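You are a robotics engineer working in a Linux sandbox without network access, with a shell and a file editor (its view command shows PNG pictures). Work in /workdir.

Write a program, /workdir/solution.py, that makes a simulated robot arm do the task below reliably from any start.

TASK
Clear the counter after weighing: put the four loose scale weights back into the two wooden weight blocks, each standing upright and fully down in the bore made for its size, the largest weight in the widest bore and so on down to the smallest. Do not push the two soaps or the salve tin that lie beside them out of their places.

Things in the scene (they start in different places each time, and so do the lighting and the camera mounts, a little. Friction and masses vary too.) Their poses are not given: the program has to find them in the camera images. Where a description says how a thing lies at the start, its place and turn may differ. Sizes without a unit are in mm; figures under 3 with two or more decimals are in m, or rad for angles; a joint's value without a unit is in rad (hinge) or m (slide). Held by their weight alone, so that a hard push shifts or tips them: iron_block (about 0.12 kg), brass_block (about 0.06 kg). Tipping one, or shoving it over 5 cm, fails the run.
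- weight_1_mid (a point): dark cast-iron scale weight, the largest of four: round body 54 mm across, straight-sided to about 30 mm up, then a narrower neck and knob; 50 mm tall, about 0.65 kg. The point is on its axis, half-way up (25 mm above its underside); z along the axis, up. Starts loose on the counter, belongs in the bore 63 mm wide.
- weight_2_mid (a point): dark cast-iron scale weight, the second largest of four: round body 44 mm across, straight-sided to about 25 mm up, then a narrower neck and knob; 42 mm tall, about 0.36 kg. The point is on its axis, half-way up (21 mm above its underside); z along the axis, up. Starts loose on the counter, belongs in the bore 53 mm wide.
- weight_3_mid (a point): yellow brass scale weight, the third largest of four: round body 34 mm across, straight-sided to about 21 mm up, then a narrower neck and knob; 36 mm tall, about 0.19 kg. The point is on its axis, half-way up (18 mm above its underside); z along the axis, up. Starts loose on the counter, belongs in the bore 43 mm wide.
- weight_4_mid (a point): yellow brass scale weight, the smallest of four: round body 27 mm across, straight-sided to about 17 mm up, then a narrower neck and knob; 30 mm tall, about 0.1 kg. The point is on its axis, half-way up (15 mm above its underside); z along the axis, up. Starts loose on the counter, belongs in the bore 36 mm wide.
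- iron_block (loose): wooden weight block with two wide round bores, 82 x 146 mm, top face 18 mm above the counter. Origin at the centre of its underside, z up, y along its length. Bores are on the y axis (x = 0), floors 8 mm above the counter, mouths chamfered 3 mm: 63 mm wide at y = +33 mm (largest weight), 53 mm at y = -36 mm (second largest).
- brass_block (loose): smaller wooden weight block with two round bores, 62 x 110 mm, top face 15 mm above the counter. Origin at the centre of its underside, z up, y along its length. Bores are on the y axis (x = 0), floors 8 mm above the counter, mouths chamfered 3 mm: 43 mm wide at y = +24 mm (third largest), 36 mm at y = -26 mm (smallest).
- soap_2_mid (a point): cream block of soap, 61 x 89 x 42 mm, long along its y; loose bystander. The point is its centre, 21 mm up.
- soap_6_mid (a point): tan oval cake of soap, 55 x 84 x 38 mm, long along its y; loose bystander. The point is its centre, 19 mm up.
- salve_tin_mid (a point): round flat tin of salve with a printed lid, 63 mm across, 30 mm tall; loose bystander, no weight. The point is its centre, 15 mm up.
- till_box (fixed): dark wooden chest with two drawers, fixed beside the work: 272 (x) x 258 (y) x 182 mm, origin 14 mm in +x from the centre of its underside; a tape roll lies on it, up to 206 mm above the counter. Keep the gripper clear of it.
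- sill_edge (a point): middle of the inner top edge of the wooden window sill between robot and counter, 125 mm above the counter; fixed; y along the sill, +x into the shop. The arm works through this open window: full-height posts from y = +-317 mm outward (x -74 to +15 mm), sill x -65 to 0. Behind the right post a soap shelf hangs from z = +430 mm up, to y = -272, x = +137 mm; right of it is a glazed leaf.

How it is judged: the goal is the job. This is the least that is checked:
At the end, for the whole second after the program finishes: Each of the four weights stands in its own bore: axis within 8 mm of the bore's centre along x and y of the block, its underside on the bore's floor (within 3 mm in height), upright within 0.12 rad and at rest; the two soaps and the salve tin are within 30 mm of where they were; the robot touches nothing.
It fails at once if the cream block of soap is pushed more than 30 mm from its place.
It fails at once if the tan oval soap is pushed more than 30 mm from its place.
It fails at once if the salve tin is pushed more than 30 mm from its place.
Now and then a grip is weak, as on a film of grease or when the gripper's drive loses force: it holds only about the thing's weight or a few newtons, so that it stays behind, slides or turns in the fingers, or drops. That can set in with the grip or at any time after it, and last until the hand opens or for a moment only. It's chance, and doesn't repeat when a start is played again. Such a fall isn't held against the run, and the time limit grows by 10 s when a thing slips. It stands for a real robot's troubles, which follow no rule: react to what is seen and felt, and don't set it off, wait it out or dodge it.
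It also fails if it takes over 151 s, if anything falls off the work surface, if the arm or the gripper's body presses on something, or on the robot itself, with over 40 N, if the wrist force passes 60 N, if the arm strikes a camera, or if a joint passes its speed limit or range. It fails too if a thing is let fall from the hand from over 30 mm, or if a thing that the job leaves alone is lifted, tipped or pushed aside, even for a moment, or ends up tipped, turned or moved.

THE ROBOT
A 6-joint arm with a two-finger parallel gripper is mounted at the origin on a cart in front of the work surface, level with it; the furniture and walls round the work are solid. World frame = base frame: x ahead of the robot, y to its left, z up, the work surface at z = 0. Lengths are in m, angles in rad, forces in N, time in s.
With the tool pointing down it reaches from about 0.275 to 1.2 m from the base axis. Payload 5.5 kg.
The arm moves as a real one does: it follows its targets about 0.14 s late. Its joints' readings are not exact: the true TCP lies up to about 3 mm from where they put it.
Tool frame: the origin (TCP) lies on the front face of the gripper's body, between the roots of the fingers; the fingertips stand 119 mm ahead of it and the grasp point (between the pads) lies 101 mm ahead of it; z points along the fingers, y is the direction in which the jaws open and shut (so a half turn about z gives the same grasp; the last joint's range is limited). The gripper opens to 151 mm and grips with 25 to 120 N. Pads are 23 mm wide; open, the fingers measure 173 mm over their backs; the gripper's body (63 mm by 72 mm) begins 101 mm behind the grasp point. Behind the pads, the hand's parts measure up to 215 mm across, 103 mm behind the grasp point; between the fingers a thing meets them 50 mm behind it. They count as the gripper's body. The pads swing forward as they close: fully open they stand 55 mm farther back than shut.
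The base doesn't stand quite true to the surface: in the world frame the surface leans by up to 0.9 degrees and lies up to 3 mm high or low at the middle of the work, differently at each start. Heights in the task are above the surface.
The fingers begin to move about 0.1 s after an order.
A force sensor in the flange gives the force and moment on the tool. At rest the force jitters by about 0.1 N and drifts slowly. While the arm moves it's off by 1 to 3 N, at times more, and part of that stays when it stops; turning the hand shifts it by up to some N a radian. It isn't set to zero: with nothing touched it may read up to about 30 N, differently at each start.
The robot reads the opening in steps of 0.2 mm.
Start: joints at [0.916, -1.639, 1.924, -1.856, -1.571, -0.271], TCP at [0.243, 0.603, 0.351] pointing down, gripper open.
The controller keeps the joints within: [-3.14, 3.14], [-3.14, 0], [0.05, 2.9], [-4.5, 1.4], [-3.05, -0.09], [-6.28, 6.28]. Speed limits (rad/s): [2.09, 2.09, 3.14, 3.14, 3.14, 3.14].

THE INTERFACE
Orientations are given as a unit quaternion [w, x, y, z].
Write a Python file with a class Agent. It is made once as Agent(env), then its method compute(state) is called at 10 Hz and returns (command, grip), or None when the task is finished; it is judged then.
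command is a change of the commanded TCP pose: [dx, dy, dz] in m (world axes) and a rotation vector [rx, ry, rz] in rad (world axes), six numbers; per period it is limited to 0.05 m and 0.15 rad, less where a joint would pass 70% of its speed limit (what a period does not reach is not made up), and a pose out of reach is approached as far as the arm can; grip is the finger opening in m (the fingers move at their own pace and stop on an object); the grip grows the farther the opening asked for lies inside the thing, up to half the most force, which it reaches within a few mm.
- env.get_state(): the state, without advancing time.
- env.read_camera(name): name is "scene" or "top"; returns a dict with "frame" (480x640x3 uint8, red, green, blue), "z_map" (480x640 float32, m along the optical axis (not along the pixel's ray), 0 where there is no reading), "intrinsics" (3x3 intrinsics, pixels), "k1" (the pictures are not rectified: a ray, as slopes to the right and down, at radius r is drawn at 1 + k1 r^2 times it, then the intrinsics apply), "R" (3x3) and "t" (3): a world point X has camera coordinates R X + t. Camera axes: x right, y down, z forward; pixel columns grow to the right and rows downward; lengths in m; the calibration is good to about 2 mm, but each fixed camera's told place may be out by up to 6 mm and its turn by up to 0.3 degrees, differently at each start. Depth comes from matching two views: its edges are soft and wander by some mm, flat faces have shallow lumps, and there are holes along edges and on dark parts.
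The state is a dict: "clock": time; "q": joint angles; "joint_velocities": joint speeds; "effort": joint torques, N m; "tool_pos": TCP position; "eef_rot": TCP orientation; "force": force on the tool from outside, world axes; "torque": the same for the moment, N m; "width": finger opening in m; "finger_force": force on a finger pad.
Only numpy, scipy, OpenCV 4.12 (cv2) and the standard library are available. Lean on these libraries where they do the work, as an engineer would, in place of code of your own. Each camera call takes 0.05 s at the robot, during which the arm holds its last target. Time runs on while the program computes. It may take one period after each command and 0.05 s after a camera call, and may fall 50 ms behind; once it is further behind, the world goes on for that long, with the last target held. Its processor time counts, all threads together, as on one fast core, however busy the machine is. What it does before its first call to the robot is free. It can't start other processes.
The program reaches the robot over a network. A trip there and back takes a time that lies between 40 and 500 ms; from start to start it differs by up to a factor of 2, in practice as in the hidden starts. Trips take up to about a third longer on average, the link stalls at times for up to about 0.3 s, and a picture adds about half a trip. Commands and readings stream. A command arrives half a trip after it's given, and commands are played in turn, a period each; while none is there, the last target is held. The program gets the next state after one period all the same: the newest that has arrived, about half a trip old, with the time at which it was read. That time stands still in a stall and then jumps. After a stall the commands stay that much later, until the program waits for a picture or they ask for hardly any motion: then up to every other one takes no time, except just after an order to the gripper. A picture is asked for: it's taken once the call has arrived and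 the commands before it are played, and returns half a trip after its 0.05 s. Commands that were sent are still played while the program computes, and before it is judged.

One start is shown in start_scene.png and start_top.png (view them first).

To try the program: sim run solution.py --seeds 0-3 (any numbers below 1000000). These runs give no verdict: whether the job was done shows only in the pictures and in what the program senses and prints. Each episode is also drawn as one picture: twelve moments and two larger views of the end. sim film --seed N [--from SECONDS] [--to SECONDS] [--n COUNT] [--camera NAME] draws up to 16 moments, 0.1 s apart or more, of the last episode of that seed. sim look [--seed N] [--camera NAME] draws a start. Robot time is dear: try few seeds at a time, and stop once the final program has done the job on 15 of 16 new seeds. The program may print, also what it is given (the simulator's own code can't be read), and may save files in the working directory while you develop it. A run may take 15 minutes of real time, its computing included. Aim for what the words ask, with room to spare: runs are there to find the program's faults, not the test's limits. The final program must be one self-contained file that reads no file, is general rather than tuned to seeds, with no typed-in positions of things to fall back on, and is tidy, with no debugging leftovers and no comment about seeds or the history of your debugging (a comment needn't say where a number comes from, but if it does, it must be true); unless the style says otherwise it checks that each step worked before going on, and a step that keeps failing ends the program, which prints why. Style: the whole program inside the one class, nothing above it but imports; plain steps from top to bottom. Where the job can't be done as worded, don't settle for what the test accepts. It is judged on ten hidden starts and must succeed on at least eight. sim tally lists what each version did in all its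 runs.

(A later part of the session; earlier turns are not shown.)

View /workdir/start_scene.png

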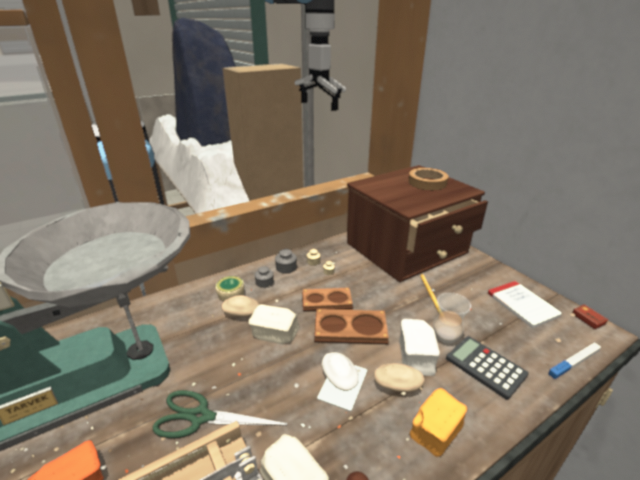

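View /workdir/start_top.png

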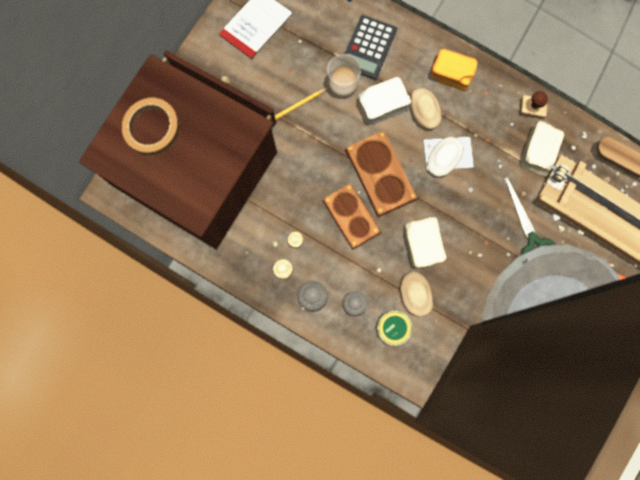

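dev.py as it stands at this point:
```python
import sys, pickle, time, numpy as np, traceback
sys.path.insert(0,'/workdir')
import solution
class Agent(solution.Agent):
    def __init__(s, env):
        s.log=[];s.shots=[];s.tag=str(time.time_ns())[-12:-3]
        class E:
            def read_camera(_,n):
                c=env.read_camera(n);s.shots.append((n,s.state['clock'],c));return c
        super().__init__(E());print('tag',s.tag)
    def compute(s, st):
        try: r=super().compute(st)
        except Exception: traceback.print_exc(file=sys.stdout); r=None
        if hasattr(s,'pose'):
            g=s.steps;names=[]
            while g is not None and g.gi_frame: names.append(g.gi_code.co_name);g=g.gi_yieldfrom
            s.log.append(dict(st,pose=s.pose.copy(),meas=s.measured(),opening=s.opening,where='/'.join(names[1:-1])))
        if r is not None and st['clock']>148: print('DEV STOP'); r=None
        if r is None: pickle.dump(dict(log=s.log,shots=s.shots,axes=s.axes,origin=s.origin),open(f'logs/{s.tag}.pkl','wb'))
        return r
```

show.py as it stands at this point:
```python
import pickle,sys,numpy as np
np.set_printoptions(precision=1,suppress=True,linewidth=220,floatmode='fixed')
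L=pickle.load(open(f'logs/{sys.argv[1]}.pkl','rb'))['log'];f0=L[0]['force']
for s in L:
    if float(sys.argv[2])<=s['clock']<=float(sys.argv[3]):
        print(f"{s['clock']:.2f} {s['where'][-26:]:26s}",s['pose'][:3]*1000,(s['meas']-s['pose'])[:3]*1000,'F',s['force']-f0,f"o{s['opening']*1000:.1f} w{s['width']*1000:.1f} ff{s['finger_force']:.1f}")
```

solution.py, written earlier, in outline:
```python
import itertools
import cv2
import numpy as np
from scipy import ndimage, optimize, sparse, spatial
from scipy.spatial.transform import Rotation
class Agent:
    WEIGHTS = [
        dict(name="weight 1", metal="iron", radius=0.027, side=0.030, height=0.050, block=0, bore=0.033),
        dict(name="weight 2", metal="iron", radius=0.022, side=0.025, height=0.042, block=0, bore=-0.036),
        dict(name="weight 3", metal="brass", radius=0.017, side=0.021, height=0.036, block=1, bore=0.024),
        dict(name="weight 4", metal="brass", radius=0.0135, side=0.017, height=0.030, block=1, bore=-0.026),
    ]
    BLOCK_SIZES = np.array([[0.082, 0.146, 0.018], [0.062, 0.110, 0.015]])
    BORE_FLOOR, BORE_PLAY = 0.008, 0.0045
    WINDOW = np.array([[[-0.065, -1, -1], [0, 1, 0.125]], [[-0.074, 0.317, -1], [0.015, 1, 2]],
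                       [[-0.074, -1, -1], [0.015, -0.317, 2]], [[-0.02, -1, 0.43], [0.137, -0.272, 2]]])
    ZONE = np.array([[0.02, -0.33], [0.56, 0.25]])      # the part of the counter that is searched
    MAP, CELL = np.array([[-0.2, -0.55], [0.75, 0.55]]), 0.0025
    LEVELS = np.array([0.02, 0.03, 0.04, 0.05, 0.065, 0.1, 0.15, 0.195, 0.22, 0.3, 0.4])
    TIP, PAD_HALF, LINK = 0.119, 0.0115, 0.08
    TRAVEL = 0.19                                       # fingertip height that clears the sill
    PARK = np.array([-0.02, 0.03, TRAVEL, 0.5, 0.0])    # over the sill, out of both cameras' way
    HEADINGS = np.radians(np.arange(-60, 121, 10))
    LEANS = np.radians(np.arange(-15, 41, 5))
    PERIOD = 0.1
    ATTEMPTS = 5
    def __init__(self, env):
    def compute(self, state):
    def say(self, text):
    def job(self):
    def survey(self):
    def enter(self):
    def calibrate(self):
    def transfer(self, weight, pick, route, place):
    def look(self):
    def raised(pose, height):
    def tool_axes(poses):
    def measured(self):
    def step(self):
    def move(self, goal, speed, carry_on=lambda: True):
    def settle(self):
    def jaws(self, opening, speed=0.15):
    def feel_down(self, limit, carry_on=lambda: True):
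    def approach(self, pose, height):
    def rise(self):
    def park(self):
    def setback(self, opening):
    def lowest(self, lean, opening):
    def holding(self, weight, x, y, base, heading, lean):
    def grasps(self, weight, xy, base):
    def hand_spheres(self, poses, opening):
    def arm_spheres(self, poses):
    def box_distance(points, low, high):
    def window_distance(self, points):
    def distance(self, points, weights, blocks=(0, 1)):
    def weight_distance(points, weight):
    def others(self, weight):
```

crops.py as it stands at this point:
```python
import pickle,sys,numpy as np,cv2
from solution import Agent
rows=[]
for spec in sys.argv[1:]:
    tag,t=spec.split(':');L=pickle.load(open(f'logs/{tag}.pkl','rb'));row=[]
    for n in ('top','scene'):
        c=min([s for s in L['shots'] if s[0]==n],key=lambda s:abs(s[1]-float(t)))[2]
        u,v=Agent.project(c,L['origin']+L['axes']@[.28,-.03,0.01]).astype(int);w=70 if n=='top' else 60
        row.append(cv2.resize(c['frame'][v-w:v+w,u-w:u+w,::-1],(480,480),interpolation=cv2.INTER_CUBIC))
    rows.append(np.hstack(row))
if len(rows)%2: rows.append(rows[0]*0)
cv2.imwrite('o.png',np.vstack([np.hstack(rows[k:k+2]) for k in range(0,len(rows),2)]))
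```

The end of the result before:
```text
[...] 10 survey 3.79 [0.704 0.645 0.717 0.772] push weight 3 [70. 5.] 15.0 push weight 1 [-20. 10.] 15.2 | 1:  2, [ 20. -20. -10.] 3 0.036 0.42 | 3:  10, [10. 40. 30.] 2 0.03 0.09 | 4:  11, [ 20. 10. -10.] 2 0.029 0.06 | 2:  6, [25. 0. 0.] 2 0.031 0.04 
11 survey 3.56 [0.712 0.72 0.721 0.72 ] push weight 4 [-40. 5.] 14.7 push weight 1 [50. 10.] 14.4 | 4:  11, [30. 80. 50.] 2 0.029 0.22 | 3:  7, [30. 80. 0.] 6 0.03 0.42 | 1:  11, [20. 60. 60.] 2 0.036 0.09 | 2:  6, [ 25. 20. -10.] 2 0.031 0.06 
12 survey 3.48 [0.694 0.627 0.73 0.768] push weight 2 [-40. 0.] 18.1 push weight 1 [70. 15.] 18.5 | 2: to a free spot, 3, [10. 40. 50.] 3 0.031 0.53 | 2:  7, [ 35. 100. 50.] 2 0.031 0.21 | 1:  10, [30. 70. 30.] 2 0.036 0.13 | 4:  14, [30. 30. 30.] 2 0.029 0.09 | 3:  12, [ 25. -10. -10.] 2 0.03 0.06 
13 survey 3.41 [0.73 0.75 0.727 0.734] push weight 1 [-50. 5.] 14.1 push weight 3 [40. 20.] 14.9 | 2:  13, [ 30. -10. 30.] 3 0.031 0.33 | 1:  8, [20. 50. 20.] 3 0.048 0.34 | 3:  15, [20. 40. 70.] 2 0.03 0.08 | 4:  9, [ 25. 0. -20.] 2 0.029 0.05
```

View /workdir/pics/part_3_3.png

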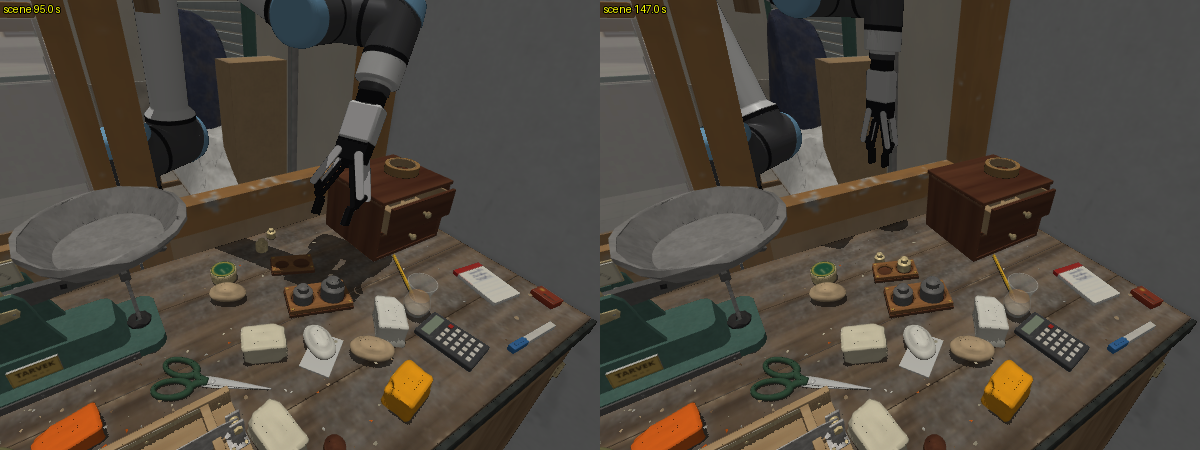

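```bash
cd /workdir; timeout 3000 sim run dev.py --seeds 6-13 | grep -v drawn
```

```text
seed 6: ran (113.0 s, 8.32 s of it while the program computed)
  peaks (forces smoothed over 0.04 s; joint_speed as a share of its limit): {'wrist_N': 18.79, 'joint_speed': 0.43}
  printed:
    tag 353602695
     13.2 s  counter felt -3.2 mm from where it was seen
     24.8 s  cameras and arm differ by [ 0.4 -0. ] mm
     24.8 s  weight 4: to its bore, 14 mm of room, [40. 30. 30.]
     37.6 s  weight 4 touched down +1.0 mm from the planned height
     41.0 s  weight 3: to its bore, 14 mm of room, [40.  0.  0.]
     47.7 s  weight 3 slipped from the fingers
     51.1 s  free fit weight 3 0.768 vs 0.756 stand True base 0.0 0.0009 tilt 8 miss 0.2431
     51.1 s  weight 3: to its bore, 14 mm of room, [40.  0.  0.]
     58.1 s  weight 3 slipped from the fingers
     61.2 s  free fit weight 3 0.769 vs 0.760 stand True base 0.0 0.0010 tilt 7 miss 0.2420
     61.2 s  weight 3: to its bore, 14 mm of room, [40.  0.  0.]
     74.6 s  weight 3 touched down +1.0 mm from the planned height
     78.0 s  weight 2: to its bore, 13 mm of room, [25. 30. 30.]
     90.0 s  weight 2 touched down +0.6 mm from the planned height
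     92.9 s  weight 1: to its bore, 11 mm of room, [ 20. 100.  20.]
    107.7 s  weight 1 touched down +0.5 mm from the planned height
    110.6 s  all four weights stand in their bores, [1.8, 1.1, 0.6, 1.5] mm off centre
seed 7: ran (106.5 s, 7.88 s of it while the program computed)
  peaks (forces smoothed over 0.04 s; joint_speed as a share of its limit): {'wrist_N': 24.45, 'joint_speed': 0.46}
  printed:
    tag 353297392
     13.4 s  counter felt +0.9 mm from where it was seen
     24.7 s  cameras and arm differ by [ 1.3 -2.5] mm
     24.7 s  weight 1: to its bore, 13 mm of room, [15. 20. 20.]
     40.6 s  weight 1 touched down +1.7 mm from the planned height
     44.3 s  weight 2: to its bore, 4 mm of room, [ 40. 110.  90.]
     59.2 s  weight 2 touched down +0.9 mm from the planned height
     62.6 s  weight 3: to its bore, 12 mm of room, [25. 20. 80.]
     75.8 s  weight 3 touched down +1.0 mm from the planned height
     79.0 s  weight 4: to its bore, 11 mm of room, [ 15. -40. -10.]
     85.3 s  weight 4 slipped from the fingers
     88.7 s  free fit weight 4 0.744 vs 0.735 stand True base 0.0 0.0011 tilt 5 miss 0.1668
     88.7 s  weight 4: to its bore, 11 mm of room, [15. 30.  0.]
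    101.1 s  weight 4 touched down +0.7 mm from the planned height
    104.1 s  all four weights stand in their bores, [0.4, 0.9, 1.3, 0.3] mm off centre
seed 8: ran (92.01 s, 5.97 s of it while the program computed)
  peaks (forces smoothed over 0.04 s; joint_speed as a share of its limit): {'wrist_N': 21.87, 'joint_speed': 0.43}
  printed:
    tag 353596859
     10.9 s  counter felt +3.5 mm from where it was seen
     22.8 s  cameras and arm differ by [-0.3 -1.9] mm
     22.8 s  weight 1: to its bore, 13 mm of room, [10. 30. 30.]
     37.0 s  weight 1 touched down +1.2 mm from the planned height
     40.0 s  weight 4: to its bore, 13 mm of room, [30. 30. 40.]
     53.0 s  weight 4 touched down +1.4 mm from the planned height
     56.6 s  weight 3: to its bore, 12 mm of room, [ 30.  30. -10.]
     71.0 s  weight 3 touched down +1.1 mm from the planned height
     74.3 s  weight 2: to its bore, 14 mm of room, [ 25. -10. -10.]
     86.6 s  weight 2 touched down +1.0 mm from the planned height
     89.5 s  all four weights stand in their bores, [1.6, 1.2, 2.2, 2.7] mm off centre
seed 9: ran (90.95 s, 5.45 s of it while the program computed)
  peaks (forces smoothed over 0.04 s; joint_speed as a share of its limit): {'wrist_N': 22.59, 'joint_speed': 0.44}
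  printed:
    tag 353544928
     13.2 s  counter felt -5.9 mm from where it was seen
     25.3 s  cameras and arm differ by [-0.4 -3.4] mm
     25.3 s  weight 1: to its bore, 2 mm of room, [15. 60. 60.]
     39.8 s  weight 1 touched down +1.8 mm from the planned height
     43.1 s  weight 3: to its bore, 11 mm of room, [10. 40. 40.]
     54.6 s  weight 3 touched down +1.2 mm from the planned height
     57.5 s  weight 4: to its bore, 12 mm of room, [ 20.  10. -10.]
     68.9 s  weight 4 touched down +0.4 mm from the planned height
     71.9 s  weight 2: to its bore, 7 mm of room, [25.  0.  0.]
     85.4 s  weight 2 touched down +1.3 mm from the planned height
     88.5 s  all four weights stand in their bores, [0.4, 0.2, 0.9, 0.3] mm off centre
seed 10: ran (116.57 s, 7.68 s of it while the program computed)
  peaks (forces smoothed over 0.04 s; joint_speed as a share of its limit): {'wrist_N': 35.0, 'joint_speed': 0.37}
  printed:
    tag 510738834
     12.9 s  counter felt +0.5 mm from where it was seen
     24.7 s  cameras and arm differ by [ 2.  -7.3] mm
     24.7 s  weight 4: to its bore, 14 mm of room, [35. 70. 50.]
     37.9 s  weight 4 touched down +1.0 mm from the planned height
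     41.2 s  weight 3: to its bore, 11 mm of room, [30. 20. 20.]
     47.4 s  weight 3 slipped from the fingers
     50.4 s  free fit weight 3 0.751 vs 0.743 stand True base 0.0 -0.0001 tilt 6 miss 0.2168
     50.4 s  weight 3: to its bore, 8 mm of room, [30. 30. 20.]
     63.6 s  weight 3 touched down +1.1 mm from the planned height
     67.0 s  weight 1: to its bore, 13 mm of room, [30. 60. 60.]
     81.8 s  weight 1 touched down +1.4 mm from the planned height
     85.0 s  weight 2: to its bore, 6 mm of room, [ 25. -60. -10.]
     92.5 s  weight 2 slipped from the fingers
     96.0 s  free fit weight 2 0.663 vs 0.654 stand True base 0.0 -0.0013 tilt 2 miss 0.1677
     96.0 s  weight 2: to its bore, 6 mm of room, [ 25. -60. -10.]
    111.0 s  weight 2 touched down +1.5 mm from the planned height
    114.0 s  all four weights stand in their bores, [1.5, 0.5, 0.4, 1.0] mm off centre
seed 11: ran (90.67 s, 4.99 s of it while the program computed)
  peaks (forces smoothed over 0.04 s; joint_speed as a share of its limit): {'wrist_N': 27.42, 'joint_speed': 0.39}
  printed:
    tag 515038758
     10.2 s  counter felt +4.1 mm from where it was seen
     22.0 s  cameras and arm differ by [5.6 1.9] mm
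     22.0 s  weight 4: to its bore, 12 mm of room, [30. 90. 50.]
     34.5 s  weight 4 touched down +3.7 mm from the planned height
     38.0 s  weight 3: to its bore, 6 mm of room, [25. 70. 10.]
     51.7 s  weight 3 touched down +1.0 mm from the planned height
     55.3 s  weight 1: to its bore, 13 mm of room, [20. 60. 60.]
     69.2 s  weight 1 touched down +1.8 mm from the planned height
     72.2 s  weight 2: to its bore, 6 mm of room, [ 25.  20. -10.]
     85.0 s  weight 2 touched down +0.8 mm from the planned height
     87.9 s  all four weights stand in their bores, [0.0, 1.2, 1.4, 1.7] mm off centre
seed 12: ran (112.04 s, 6.17 s of it while the program computed)
  peaks (forces smoothed over 0.04 s; joint_speed as a share of its limit): {'wrist_N': 39.46, 'joint_speed': 0.43}
  printed:
    tag 531445761
     12.7 s  counter felt -0.7 mm from where it was seen
     25.1 s  cameras and arm differ by [-1.9 -3. ] mm
     25.1 s  weight 2: to a free spot, 3 mm of room, [15. 30. 40.]
     40.4 s  weight 2 touched down +0.2 mm from the planned height
     43.1 s  weight 2: to its bore, 10 mm of room, [35.  0. 30.]
     57.1 s  weight 2 touched down +1.2 mm from the planned height
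     60.5 s  weight 1: to its bore, 11 mm of room, [30. 30. 20.]
     75.8 s  weight 1 touched down +1.0 mm from the planned height
     79.3 s  weight 4: to its bore, 13 mm of room, [30. 20. 20.]
     91.2 s  weight 4 touched down +0.4 mm from the planned height
     94.3 s  weight 3: to its bore, 13 mm of room, [ 20. -20.   0.]
    106.7 s  weight 3 touched down +0.8 mm from the planned height
    109.6 s  all four weights stand in their bores, [1.7, 1.5, 1.6, 1.2] mm off centre
seed 13: ran (95.03 s, 5.35 s of it while the program computed)
  peaks (forces smoothed over 0.04 s; joint_speed as a share of its limit): {'wrist_N': 36.07, 'joint_speed': 0.44}
  printed:
    tag 567300980
     11.9 s  counter felt +1.9 mm from where it was seen
     24.5 s  cameras and arm differ by [ 1.9 -5.1] mm
     24.5 s  weight 2: to its bore, 12 mm of room, [ 25. -10.  20.]
     39.8 s  weight 2 touched down +0.8 mm from the planned height
     43.1 s  weight 1: to its bore, 9 mm of room, [20. 60. 10.]
     58.7 s  weight 1 touched down +3.9 mm from the planned height
     62.1 s  weight 3: to its bore, 13 mm of room, [20. 50. 60.]
     74.5 s  weight 3 touched down +0.4 mm from the planned height
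     77.6 s  weight 4: to its bore, 11 mm of room, [ 25.   0. -20.]
     89.5 s  weight 4 touched down +0.2 mm from the planned height
     92.6 s  all four weights stand in their bores, [1.9, 0.8, 0.4, 1.3] mm off centre
8 run
```

```bash
cd /workdir; cat > audit.py <<'E'
import pickle,sys,numpy as np,cv2
from solution import Agent
np.set_printoptions(precision=1,suppress=True,linewidth=220)
ims=[]
for tag in sys.argv[1:]:
    D=pickle.load(open(f'logs/{tag}.pkl','rb'));L=D['log'];print(tag)
    F=np.array([s['force'] for s in L]);from scipy.ndimage import median_filter
    d=np.linalg.norm(F-median_filter(F,(25,1)),axis=1);last=-9
    ev=[]
    for i in np.flatnonzero(d>9):
        if i-last>8: j=i+d[i:i+8].argmax();ev.append(f"{L[j]['clock']:.1f}:{L[i]['where'].replace('transfer','T')}:{d[j]:.0f}")
        last=i
    print('  ',' '.join(ev))
    print('   open-finger touches',[(round(s['clock'],1),s['where'],round(s['finger_force'],1)) for s in L if s['finger_force']>0 and ('approach' in s['where'] or 'rise' in s['where'] or 'park' in s['where'])])
    T=[s[2] for s in D['shots'] if s[0]=='top'];u,v=Agent.project(T[0],D['origin']+D['axes']@[.25,-.1,0]).astype(int)
    a,b=[t['frame'][v-150:v+130,u-140:u+140,::-1] for t in (T[0],T[-1])]
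    ims.append(cv2.resize(np.hstack([b,np.clip(cv2.absdiff(a,b).astype(int)*3,0,255).astype(np.uint8)]),None,fx=1.2,fy=1.2))
while len(ims)%3: ims.append(ims[0]*0)
cv2.imwrite('o.png',np.vstack([np.hstack(ims[k:k+3]) for k in range(0,len(ims),3)]))
E
python3 audit.py 353602695 353297392 353596859 353544928 510738834 515038758 531445761 567300980
for a in "353602695 45.6 47.3" "353602695 55.6 57.7" "353297392 83.3 85" "510738834 45.3 47" "510738834 90.3 92.1"; do python3 show.py $a | cut -c1-6,34-54,72-140; echo; done
```

View /workdir/o.png

```text
353602695
   13.2:calibrate/move:17 37.6:T/jaws:9 74.7:T/jaws:11
   open-finger touches []
353297392
   13.6:calibrate/move:27 29.5:T/jaws:22 49.9:T/jaws:12 75.9:T/jaws:10 83.9:T/jaws:16 93.2:T/jaws:10 101.2:T/jaws:12
   open-finger touches []
353596859
   11.0:calibrate/move:23 28.0:T/jaws:11 53.2:T/jaws:13 71.1:T/jaws:11 78.8:T/jaws:11 86.7:T/jaws:17
   open-finger touches []
353544928
   13.4:calibrate/move:23 54.7:T/jaws:10 62.0:T/jaws:10 69.0:T/jaws:14 76.4:T/jaws:11 85.5:T/jaws:12
   open-finger touches []
510738834
   13.2:calibrate/move:37 38.0:T/jaws:10 63.7:T/jaws:11 72.0:T/jaws:9 90.6:T/jaws:19 111.1:T/jaws:12
   open-finger touches []
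515038758
   10.4:calibrate/move:30 42.7:T/jaws:13 51.8:T/jaws:12 76.8:T/jaws:17 85.1:T/jaws:14
   open-finger touches []
531445761
   12.9:calibrate/move:42 40.5:T/jaws:11 48.8:T/jaws:9 57.3:T/jaws:11 65.5:T/jaws:25 91.3:T/jaws:16 99.2:T/move:9 106.8:T/jaws:17
   open-finger touches []
567300980
   12.1:calibrate/move:35 67.0:T/jaws:12 74.6:T/jaws:10 89.6:T/jaws:16
   open-finger touches []
45.62 [ 165.1 -170.6   14.5] F [-0.5 -1.1 -2.0] o48.0 w48.1 ff0.0
45.71 [ 165.1 -170.6   14.5] F [-0.7 -0.7 -2.1] o48.0 w48.1 ff0.0
45.82 [ 165.1 -170.6   14.5] F [-1.2 -1.9 -2.3] o48.0 w48.1 ff0.0
45.92 [ 165.1 -170.6   14.5] F [-0.5 -1.8 -2.3] o42.0 w48.1 ff0.0
46.02 [ 165.1 -170.6   14.5] F [-0.5 -1.7 -2.0] o36.0 w48.1 ff0.0
46.12 [ 165.1 -170.6   14.5] F [-0.5 -1.8 -2.3] o30.0 w47.5 ff0.0
46.23 [ 165.1 -170.6   14.5] F [-0.6 -1.9 -1.9] o30.0 w40.6 ff0.0
46.32 [ 165.1 -170.6   14.5] F [-0.8 -1.4 -1.5] o30.0 w35.4 ff0.6
46.42 [ 165.1 -170.6   14.5 [-1.4 -1.0  3.7] o30.0 w30.9 ff29.5
46.52 [ 165.1 -170.6   16.7] F [-1.3 -1.7 -1.1] o30.0 w30.9 ff28.8
46.62 [ 165.1 -170.6   22.3] F [-1.0 -1.4 -2.1] o30.0 w31.9 ff14.8
46.72 [ 165.1 -170.6   29.54.7] F [-1.1 -1.4 -3.5] o30.0 w31.9 ff10.4
46.81 [ 165.1 -170.6   36.70.3] F [-0.7 -1.9 -3.5] o30.0 w31.9 ff9.8
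46.92 [ 165.1 -170.6   42.30.6] F [-0.4 -1.8 -4.3] o30.0 w31.5 ff11.6
47.02 [ 165.1 -170.6   44.56.9] F [ 0.2 -2.5 -2.6] o30.0 w30.3 ff6.5
47.12 [ 165.1 -170.6   44.5] F [-0.5 -2.0 -2.9] o30.0 w30.1 ff0.0
47.22 [ 165.1 -170.6   44.5] F [-1.0 -2.0 -2.0] o30.0 w30.1 ff0.0

55.69 [ 165.5 -171.6   20.9] F [-0.5 -1.9 -1.7] o48.0 w48.1 ff0.0
55.79 [ 165.5 -171.6   16.3] F [-1.2 -1.1 -0.7] o48.0 w48.1 ff0.0
55.89 [ 165.5 -171.6   14.5] F [-0.7 -0.8 -1.2] o48.0 w48.1 ff0.0
55.98 [ 165.5 -171.6   14.5] F [ 0.1 -0.7 -1.6] o48.0 w48.1 ff0.0
56.09 [ 165.5 -171.6   14.5] F [-1.2 -1.7 -2.0] o48.0 w48.1 ff0.0
56.13 [ 165.5 -171.6   14.5] F [-1.2 -1.7 -2.1] o48.0 w48.1 ff0.0
56.30 [ 165.5 -171.6   14.5] F [-1.0 -2.1 -1.5] o42.0 w48.1 ff0.0
56.38 [ 165.5 -171.6   14.5] F [-0.7 -1.3 -0.8] o36.0 w48.1 ff0.0
56.49 [ 165.5 -171.6   14.5] F [-0.8 -1.4 -1.0] o30.0 w46.5 ff0.0
56.59 [ 165.5 -171.6   14.5 [-1.0 -1.5 -1.1] o30.0 w40.6 ff0.0
56.69 [ 165.5 -171.6   14.5] F [-0.7 -1.5 -1.2] o30.0 w34.5 ff0.0
56.78 [ 165.5 -171.6   14.5 [-1.2 -0.8  3.8] o30.0 w30.7 ff26.2
56.90 [ 165.5 -171.6   16.7] F [-1.2 -0.8  3.7] o30.0 w30.7 ff26.3
57.00 [ 165.5 -171.6   22.3] F [-1.1 -0.8  3.5] o30.0 w30.7 ff26.3
57.09 [ 165.5 -171.6   29.54.6] F [-0.7 -1.8 -4.1] o30.0 w30.7 ff25.9
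57.19 [ 165.5 -171.6   36.79.8] F [-1.0 -1.0 -4.8] o30.0 w30.7 ff25.9
57.29 [ 165.5 -171.6   42.30.7] F [-1.0 -1.3 -4.4] o30.0 w30.7 ff25.9
57.40 [ 165.5 -171.6   44.55.8] F [-0.2 -1.8 -4.4] o30.0 w30.7 ff25.9
57.50 [ 165.5 -171.6   44.5] F [-0.5 -0.8 -1.6] o30.0 w30.5 ff8.9
57.59 [ 165.5 -171.6   44.5] F [-1.0 -2.2 -1.8] o30.0 w30.1 ff0.0
57.69 [ 165.5 -171.6   44.5] F [-0.6 -1.2 -1.6] o30.0 w30.1 ff0.0

83.32 [96.0 39.1 10.4] [-0.0.9 -2.0 -0.5] o41.0 w41.0 ff0.0
83.41 [96.0 39.1 10.4] [-0.0.3 -1.6 -0.4] o35.0 w41.0 ff0.0
83.53 [96.0 39.1 10.4] [-0.0.7 -1.8 -0.5] o29.0 w41.0 ff0.0
83.62 [96.0 39.1 10.4] [-0.0.3 -1.7 -0.4] o23.0 w41.0 ff0.0
83.72 [96.0 39.1 10.4] [ 0.0.3 -1.7 -0.3] o23.0 w35.1 ff0.0
83.83 [96.0 39.1 10.4] [-0.0.5 -1.9 -0.3] o23.0 w29.3 ff0.0
83.91 [96.0 39.1 10.4] [0.1 -1.0 15.3] o23.0 w24.2 ff26.3
84.02 [96.0 39.1 10.4] [0.2 -1.7  7.4] o23.0 w23.8 ff30.4
84.12 [96.0 39.1 12.5] [ 0.0.6 -1.8  2.9] o23.0 w23.8 ff30.2
84.22 [96.0 39.1 17.9] [ 0.0.5 -2.1 -1.2] o23.0 w25.2 ff13.8
84.33 [96.0 39.1 24.9] [  0 [ 0.7 -2.1 -0.8] o23.0 w25.2 ff14.0
84.42 [96.0 39.1 31.8] [ -0 [ 0.8 -2.2 -1.9] o23.0 w25.2 ff13.2
84.53 [96.0 39.1 37.2] [ -0 [ 0.2 -1.5 -2.3] o23.0 w25.2 ff10.3
84.63 [96.0 39.1 37.2] [  0 [ 1.1 -1.4 -0.3] o23.0 w23.2 ff0.2
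84.72 [96.0 39.1 37.2] [ -0 [ 0.5 -1.4 -0.6] o23.0 w23.0 ff0.0
84.83 [96.0 39.1 37.2] [ 0.0.5 -2.5 -0.5] o23.0 w23.0 ff0.0
84.92 [96.0 39.1 37.2] [ 0.0.3 -2.3 -0.6] o23.0 w23.0 ff0.0

45.37 [ 186.8 -163.7   12.7] F [-1.1 -1.5  0.6] o48.0 w48.1 ff0.0
45.47 [ 186.8 -163.7   12.7] F [-0.1 -1.5  0.8] o48.0 w48.1 ff0.0
45.55 [ 186.8 -163.7   12.7] F [-0.3 -1.6  0.9] o42.0 w48.1 ff0.0
45.67 [ 186.8 -163.7   12.7] F [-0.4 -1.6  0.6] o36.0 w48.1 ff0.0
45.77 [ 186.8 -163.7   12.7 [-0.3 -1.4  0.5] o30.0 w48.1 ff0.0
45.87 [ 186.8 -163.7   12.7 [-0.6 -1.5  0.6] o30.0 w42.0 ff0.0
45.97 [ 186.8 -163.7   12.7 [-0.5 -1.6  0.7] o30.0 w36.2 ff0.0
46.05 [ 186.8 -163.7   12.7 [-1.6 -0.9  7.0] o30.0 w30.9 ff29.2
46.17 [ 186.8 -163.7   14.9] F [-1.4 -1.1  6.6] o30.0 w30.9 ff30.3
46.26 [ 186.8 -163.7   20.4] F [-0.1 -1.8  3.6] o30.0 w30.9 ff30.2
46.37 [ 186.8 -163.7   27.74.7] F [ 0.0 -1.8  0.4] o30.0 w30.9 ff30.0
46.46 [ 186.8 -163.7   34.91.0] F [-0.2 -1.2 -1.3] o30.0 w30.9 ff27.6
46.57 [ 186.8 -163.7   40.42.6] F [-0.8 -1.4 -2.5] o30.0 w30.7 ff24.7
46.64 [ 186.8 -163.7   42.70.3] F [-0.4 -1.4 -1.0] o30.0 w30.7 ff20.0
46.76 [ 186.8 -163.7   42.72.3] F [-0.2 -1.5  0.4] o30.0 w30.1 ff0.0
46.86 [ 186.8 -163.7   42.7] F [-0.4 -1.3  0.4] o30.0 w30.1 ff0.0
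46.94 [ 186.8 -163.7   42.7] F [-0.0 -1.5  0.3] o30.0 w30.1 ff0.0

90.35 [100.6  40.1  13.6] [.8 1.5 0.2] o40.0 w58.0 ff0.0
90.44 [100.6  40.1  13.6] [ [0.8 1.7 0.5] o40.0 w52.3 ff0.0
90.54 [100.6  40.1  13.6] [ [0.9 1.3 0.5] o40.0 w46.5 ff0.0
90.63 [100.6  40.1  13.6] [0.9  2.0 19.7] o40.0 w41.4 ff31.3
90.73 [100.6  40.1  13.6] [0.2  2.2 10.1] o40.0 w41.0 ff36.2
90.85 [100.6  40.1  13.6] [0.5  1.9 10.1] o40.0 w41.0 ff36.2
90.95 [100.6  40.1  13.6] [0.4  1.7 10.1] o40.0 w41.0 ff36.2
91.03 [100.6  40.1  13.6] [0.2  2.1 10.1] o40.0 w41.0 ff36.2
91.15 [100.6  40.1  15.9] [ [-0.3  1.9 10.1] o40.0 w41.0 ff36.2
91.25 [100.6  40.1  21.6] [ [-0.2  2.0 10.2] o40.0 w41.0 ff36.2
91.35 [100.6  40.1  29.1] [] F [0.2 2.2 7.9] o40.0 w41.0 ff36.1
91.45 [100.6  40.1  36.5] [] F [ 0.8  1.4 -4.2] o40.0 w41.0 ff35.9
91.54 [100.6  40.1  42.3] [] F [ 0.6  1.3 -4.1] o40.0 w41.0 ff35.9
91.65 [100.6  40.1  44.6] [] F [ 0.7  1.6 -4.6] o40.0 w41.0 ff35.9
91.75 [100.6  40.1  44.6] [] F [ 0.9  1.2 -3.6] o40.0 w41.0 ff35.9
91.86 [100.6  40.1  44.6] [ [ 0.7  1.0 -2.5] o40.0 w41.0 ff35.9
91.96 [100.6  40.1  44.6] [ [ 1.2  1.1 -1.7] o40.0 w41.0 ff33.4
92.03 [100.6  40.1  44.6] [ [1.2 1.5 0.6] o40.0 w40.0 ff0.0
```

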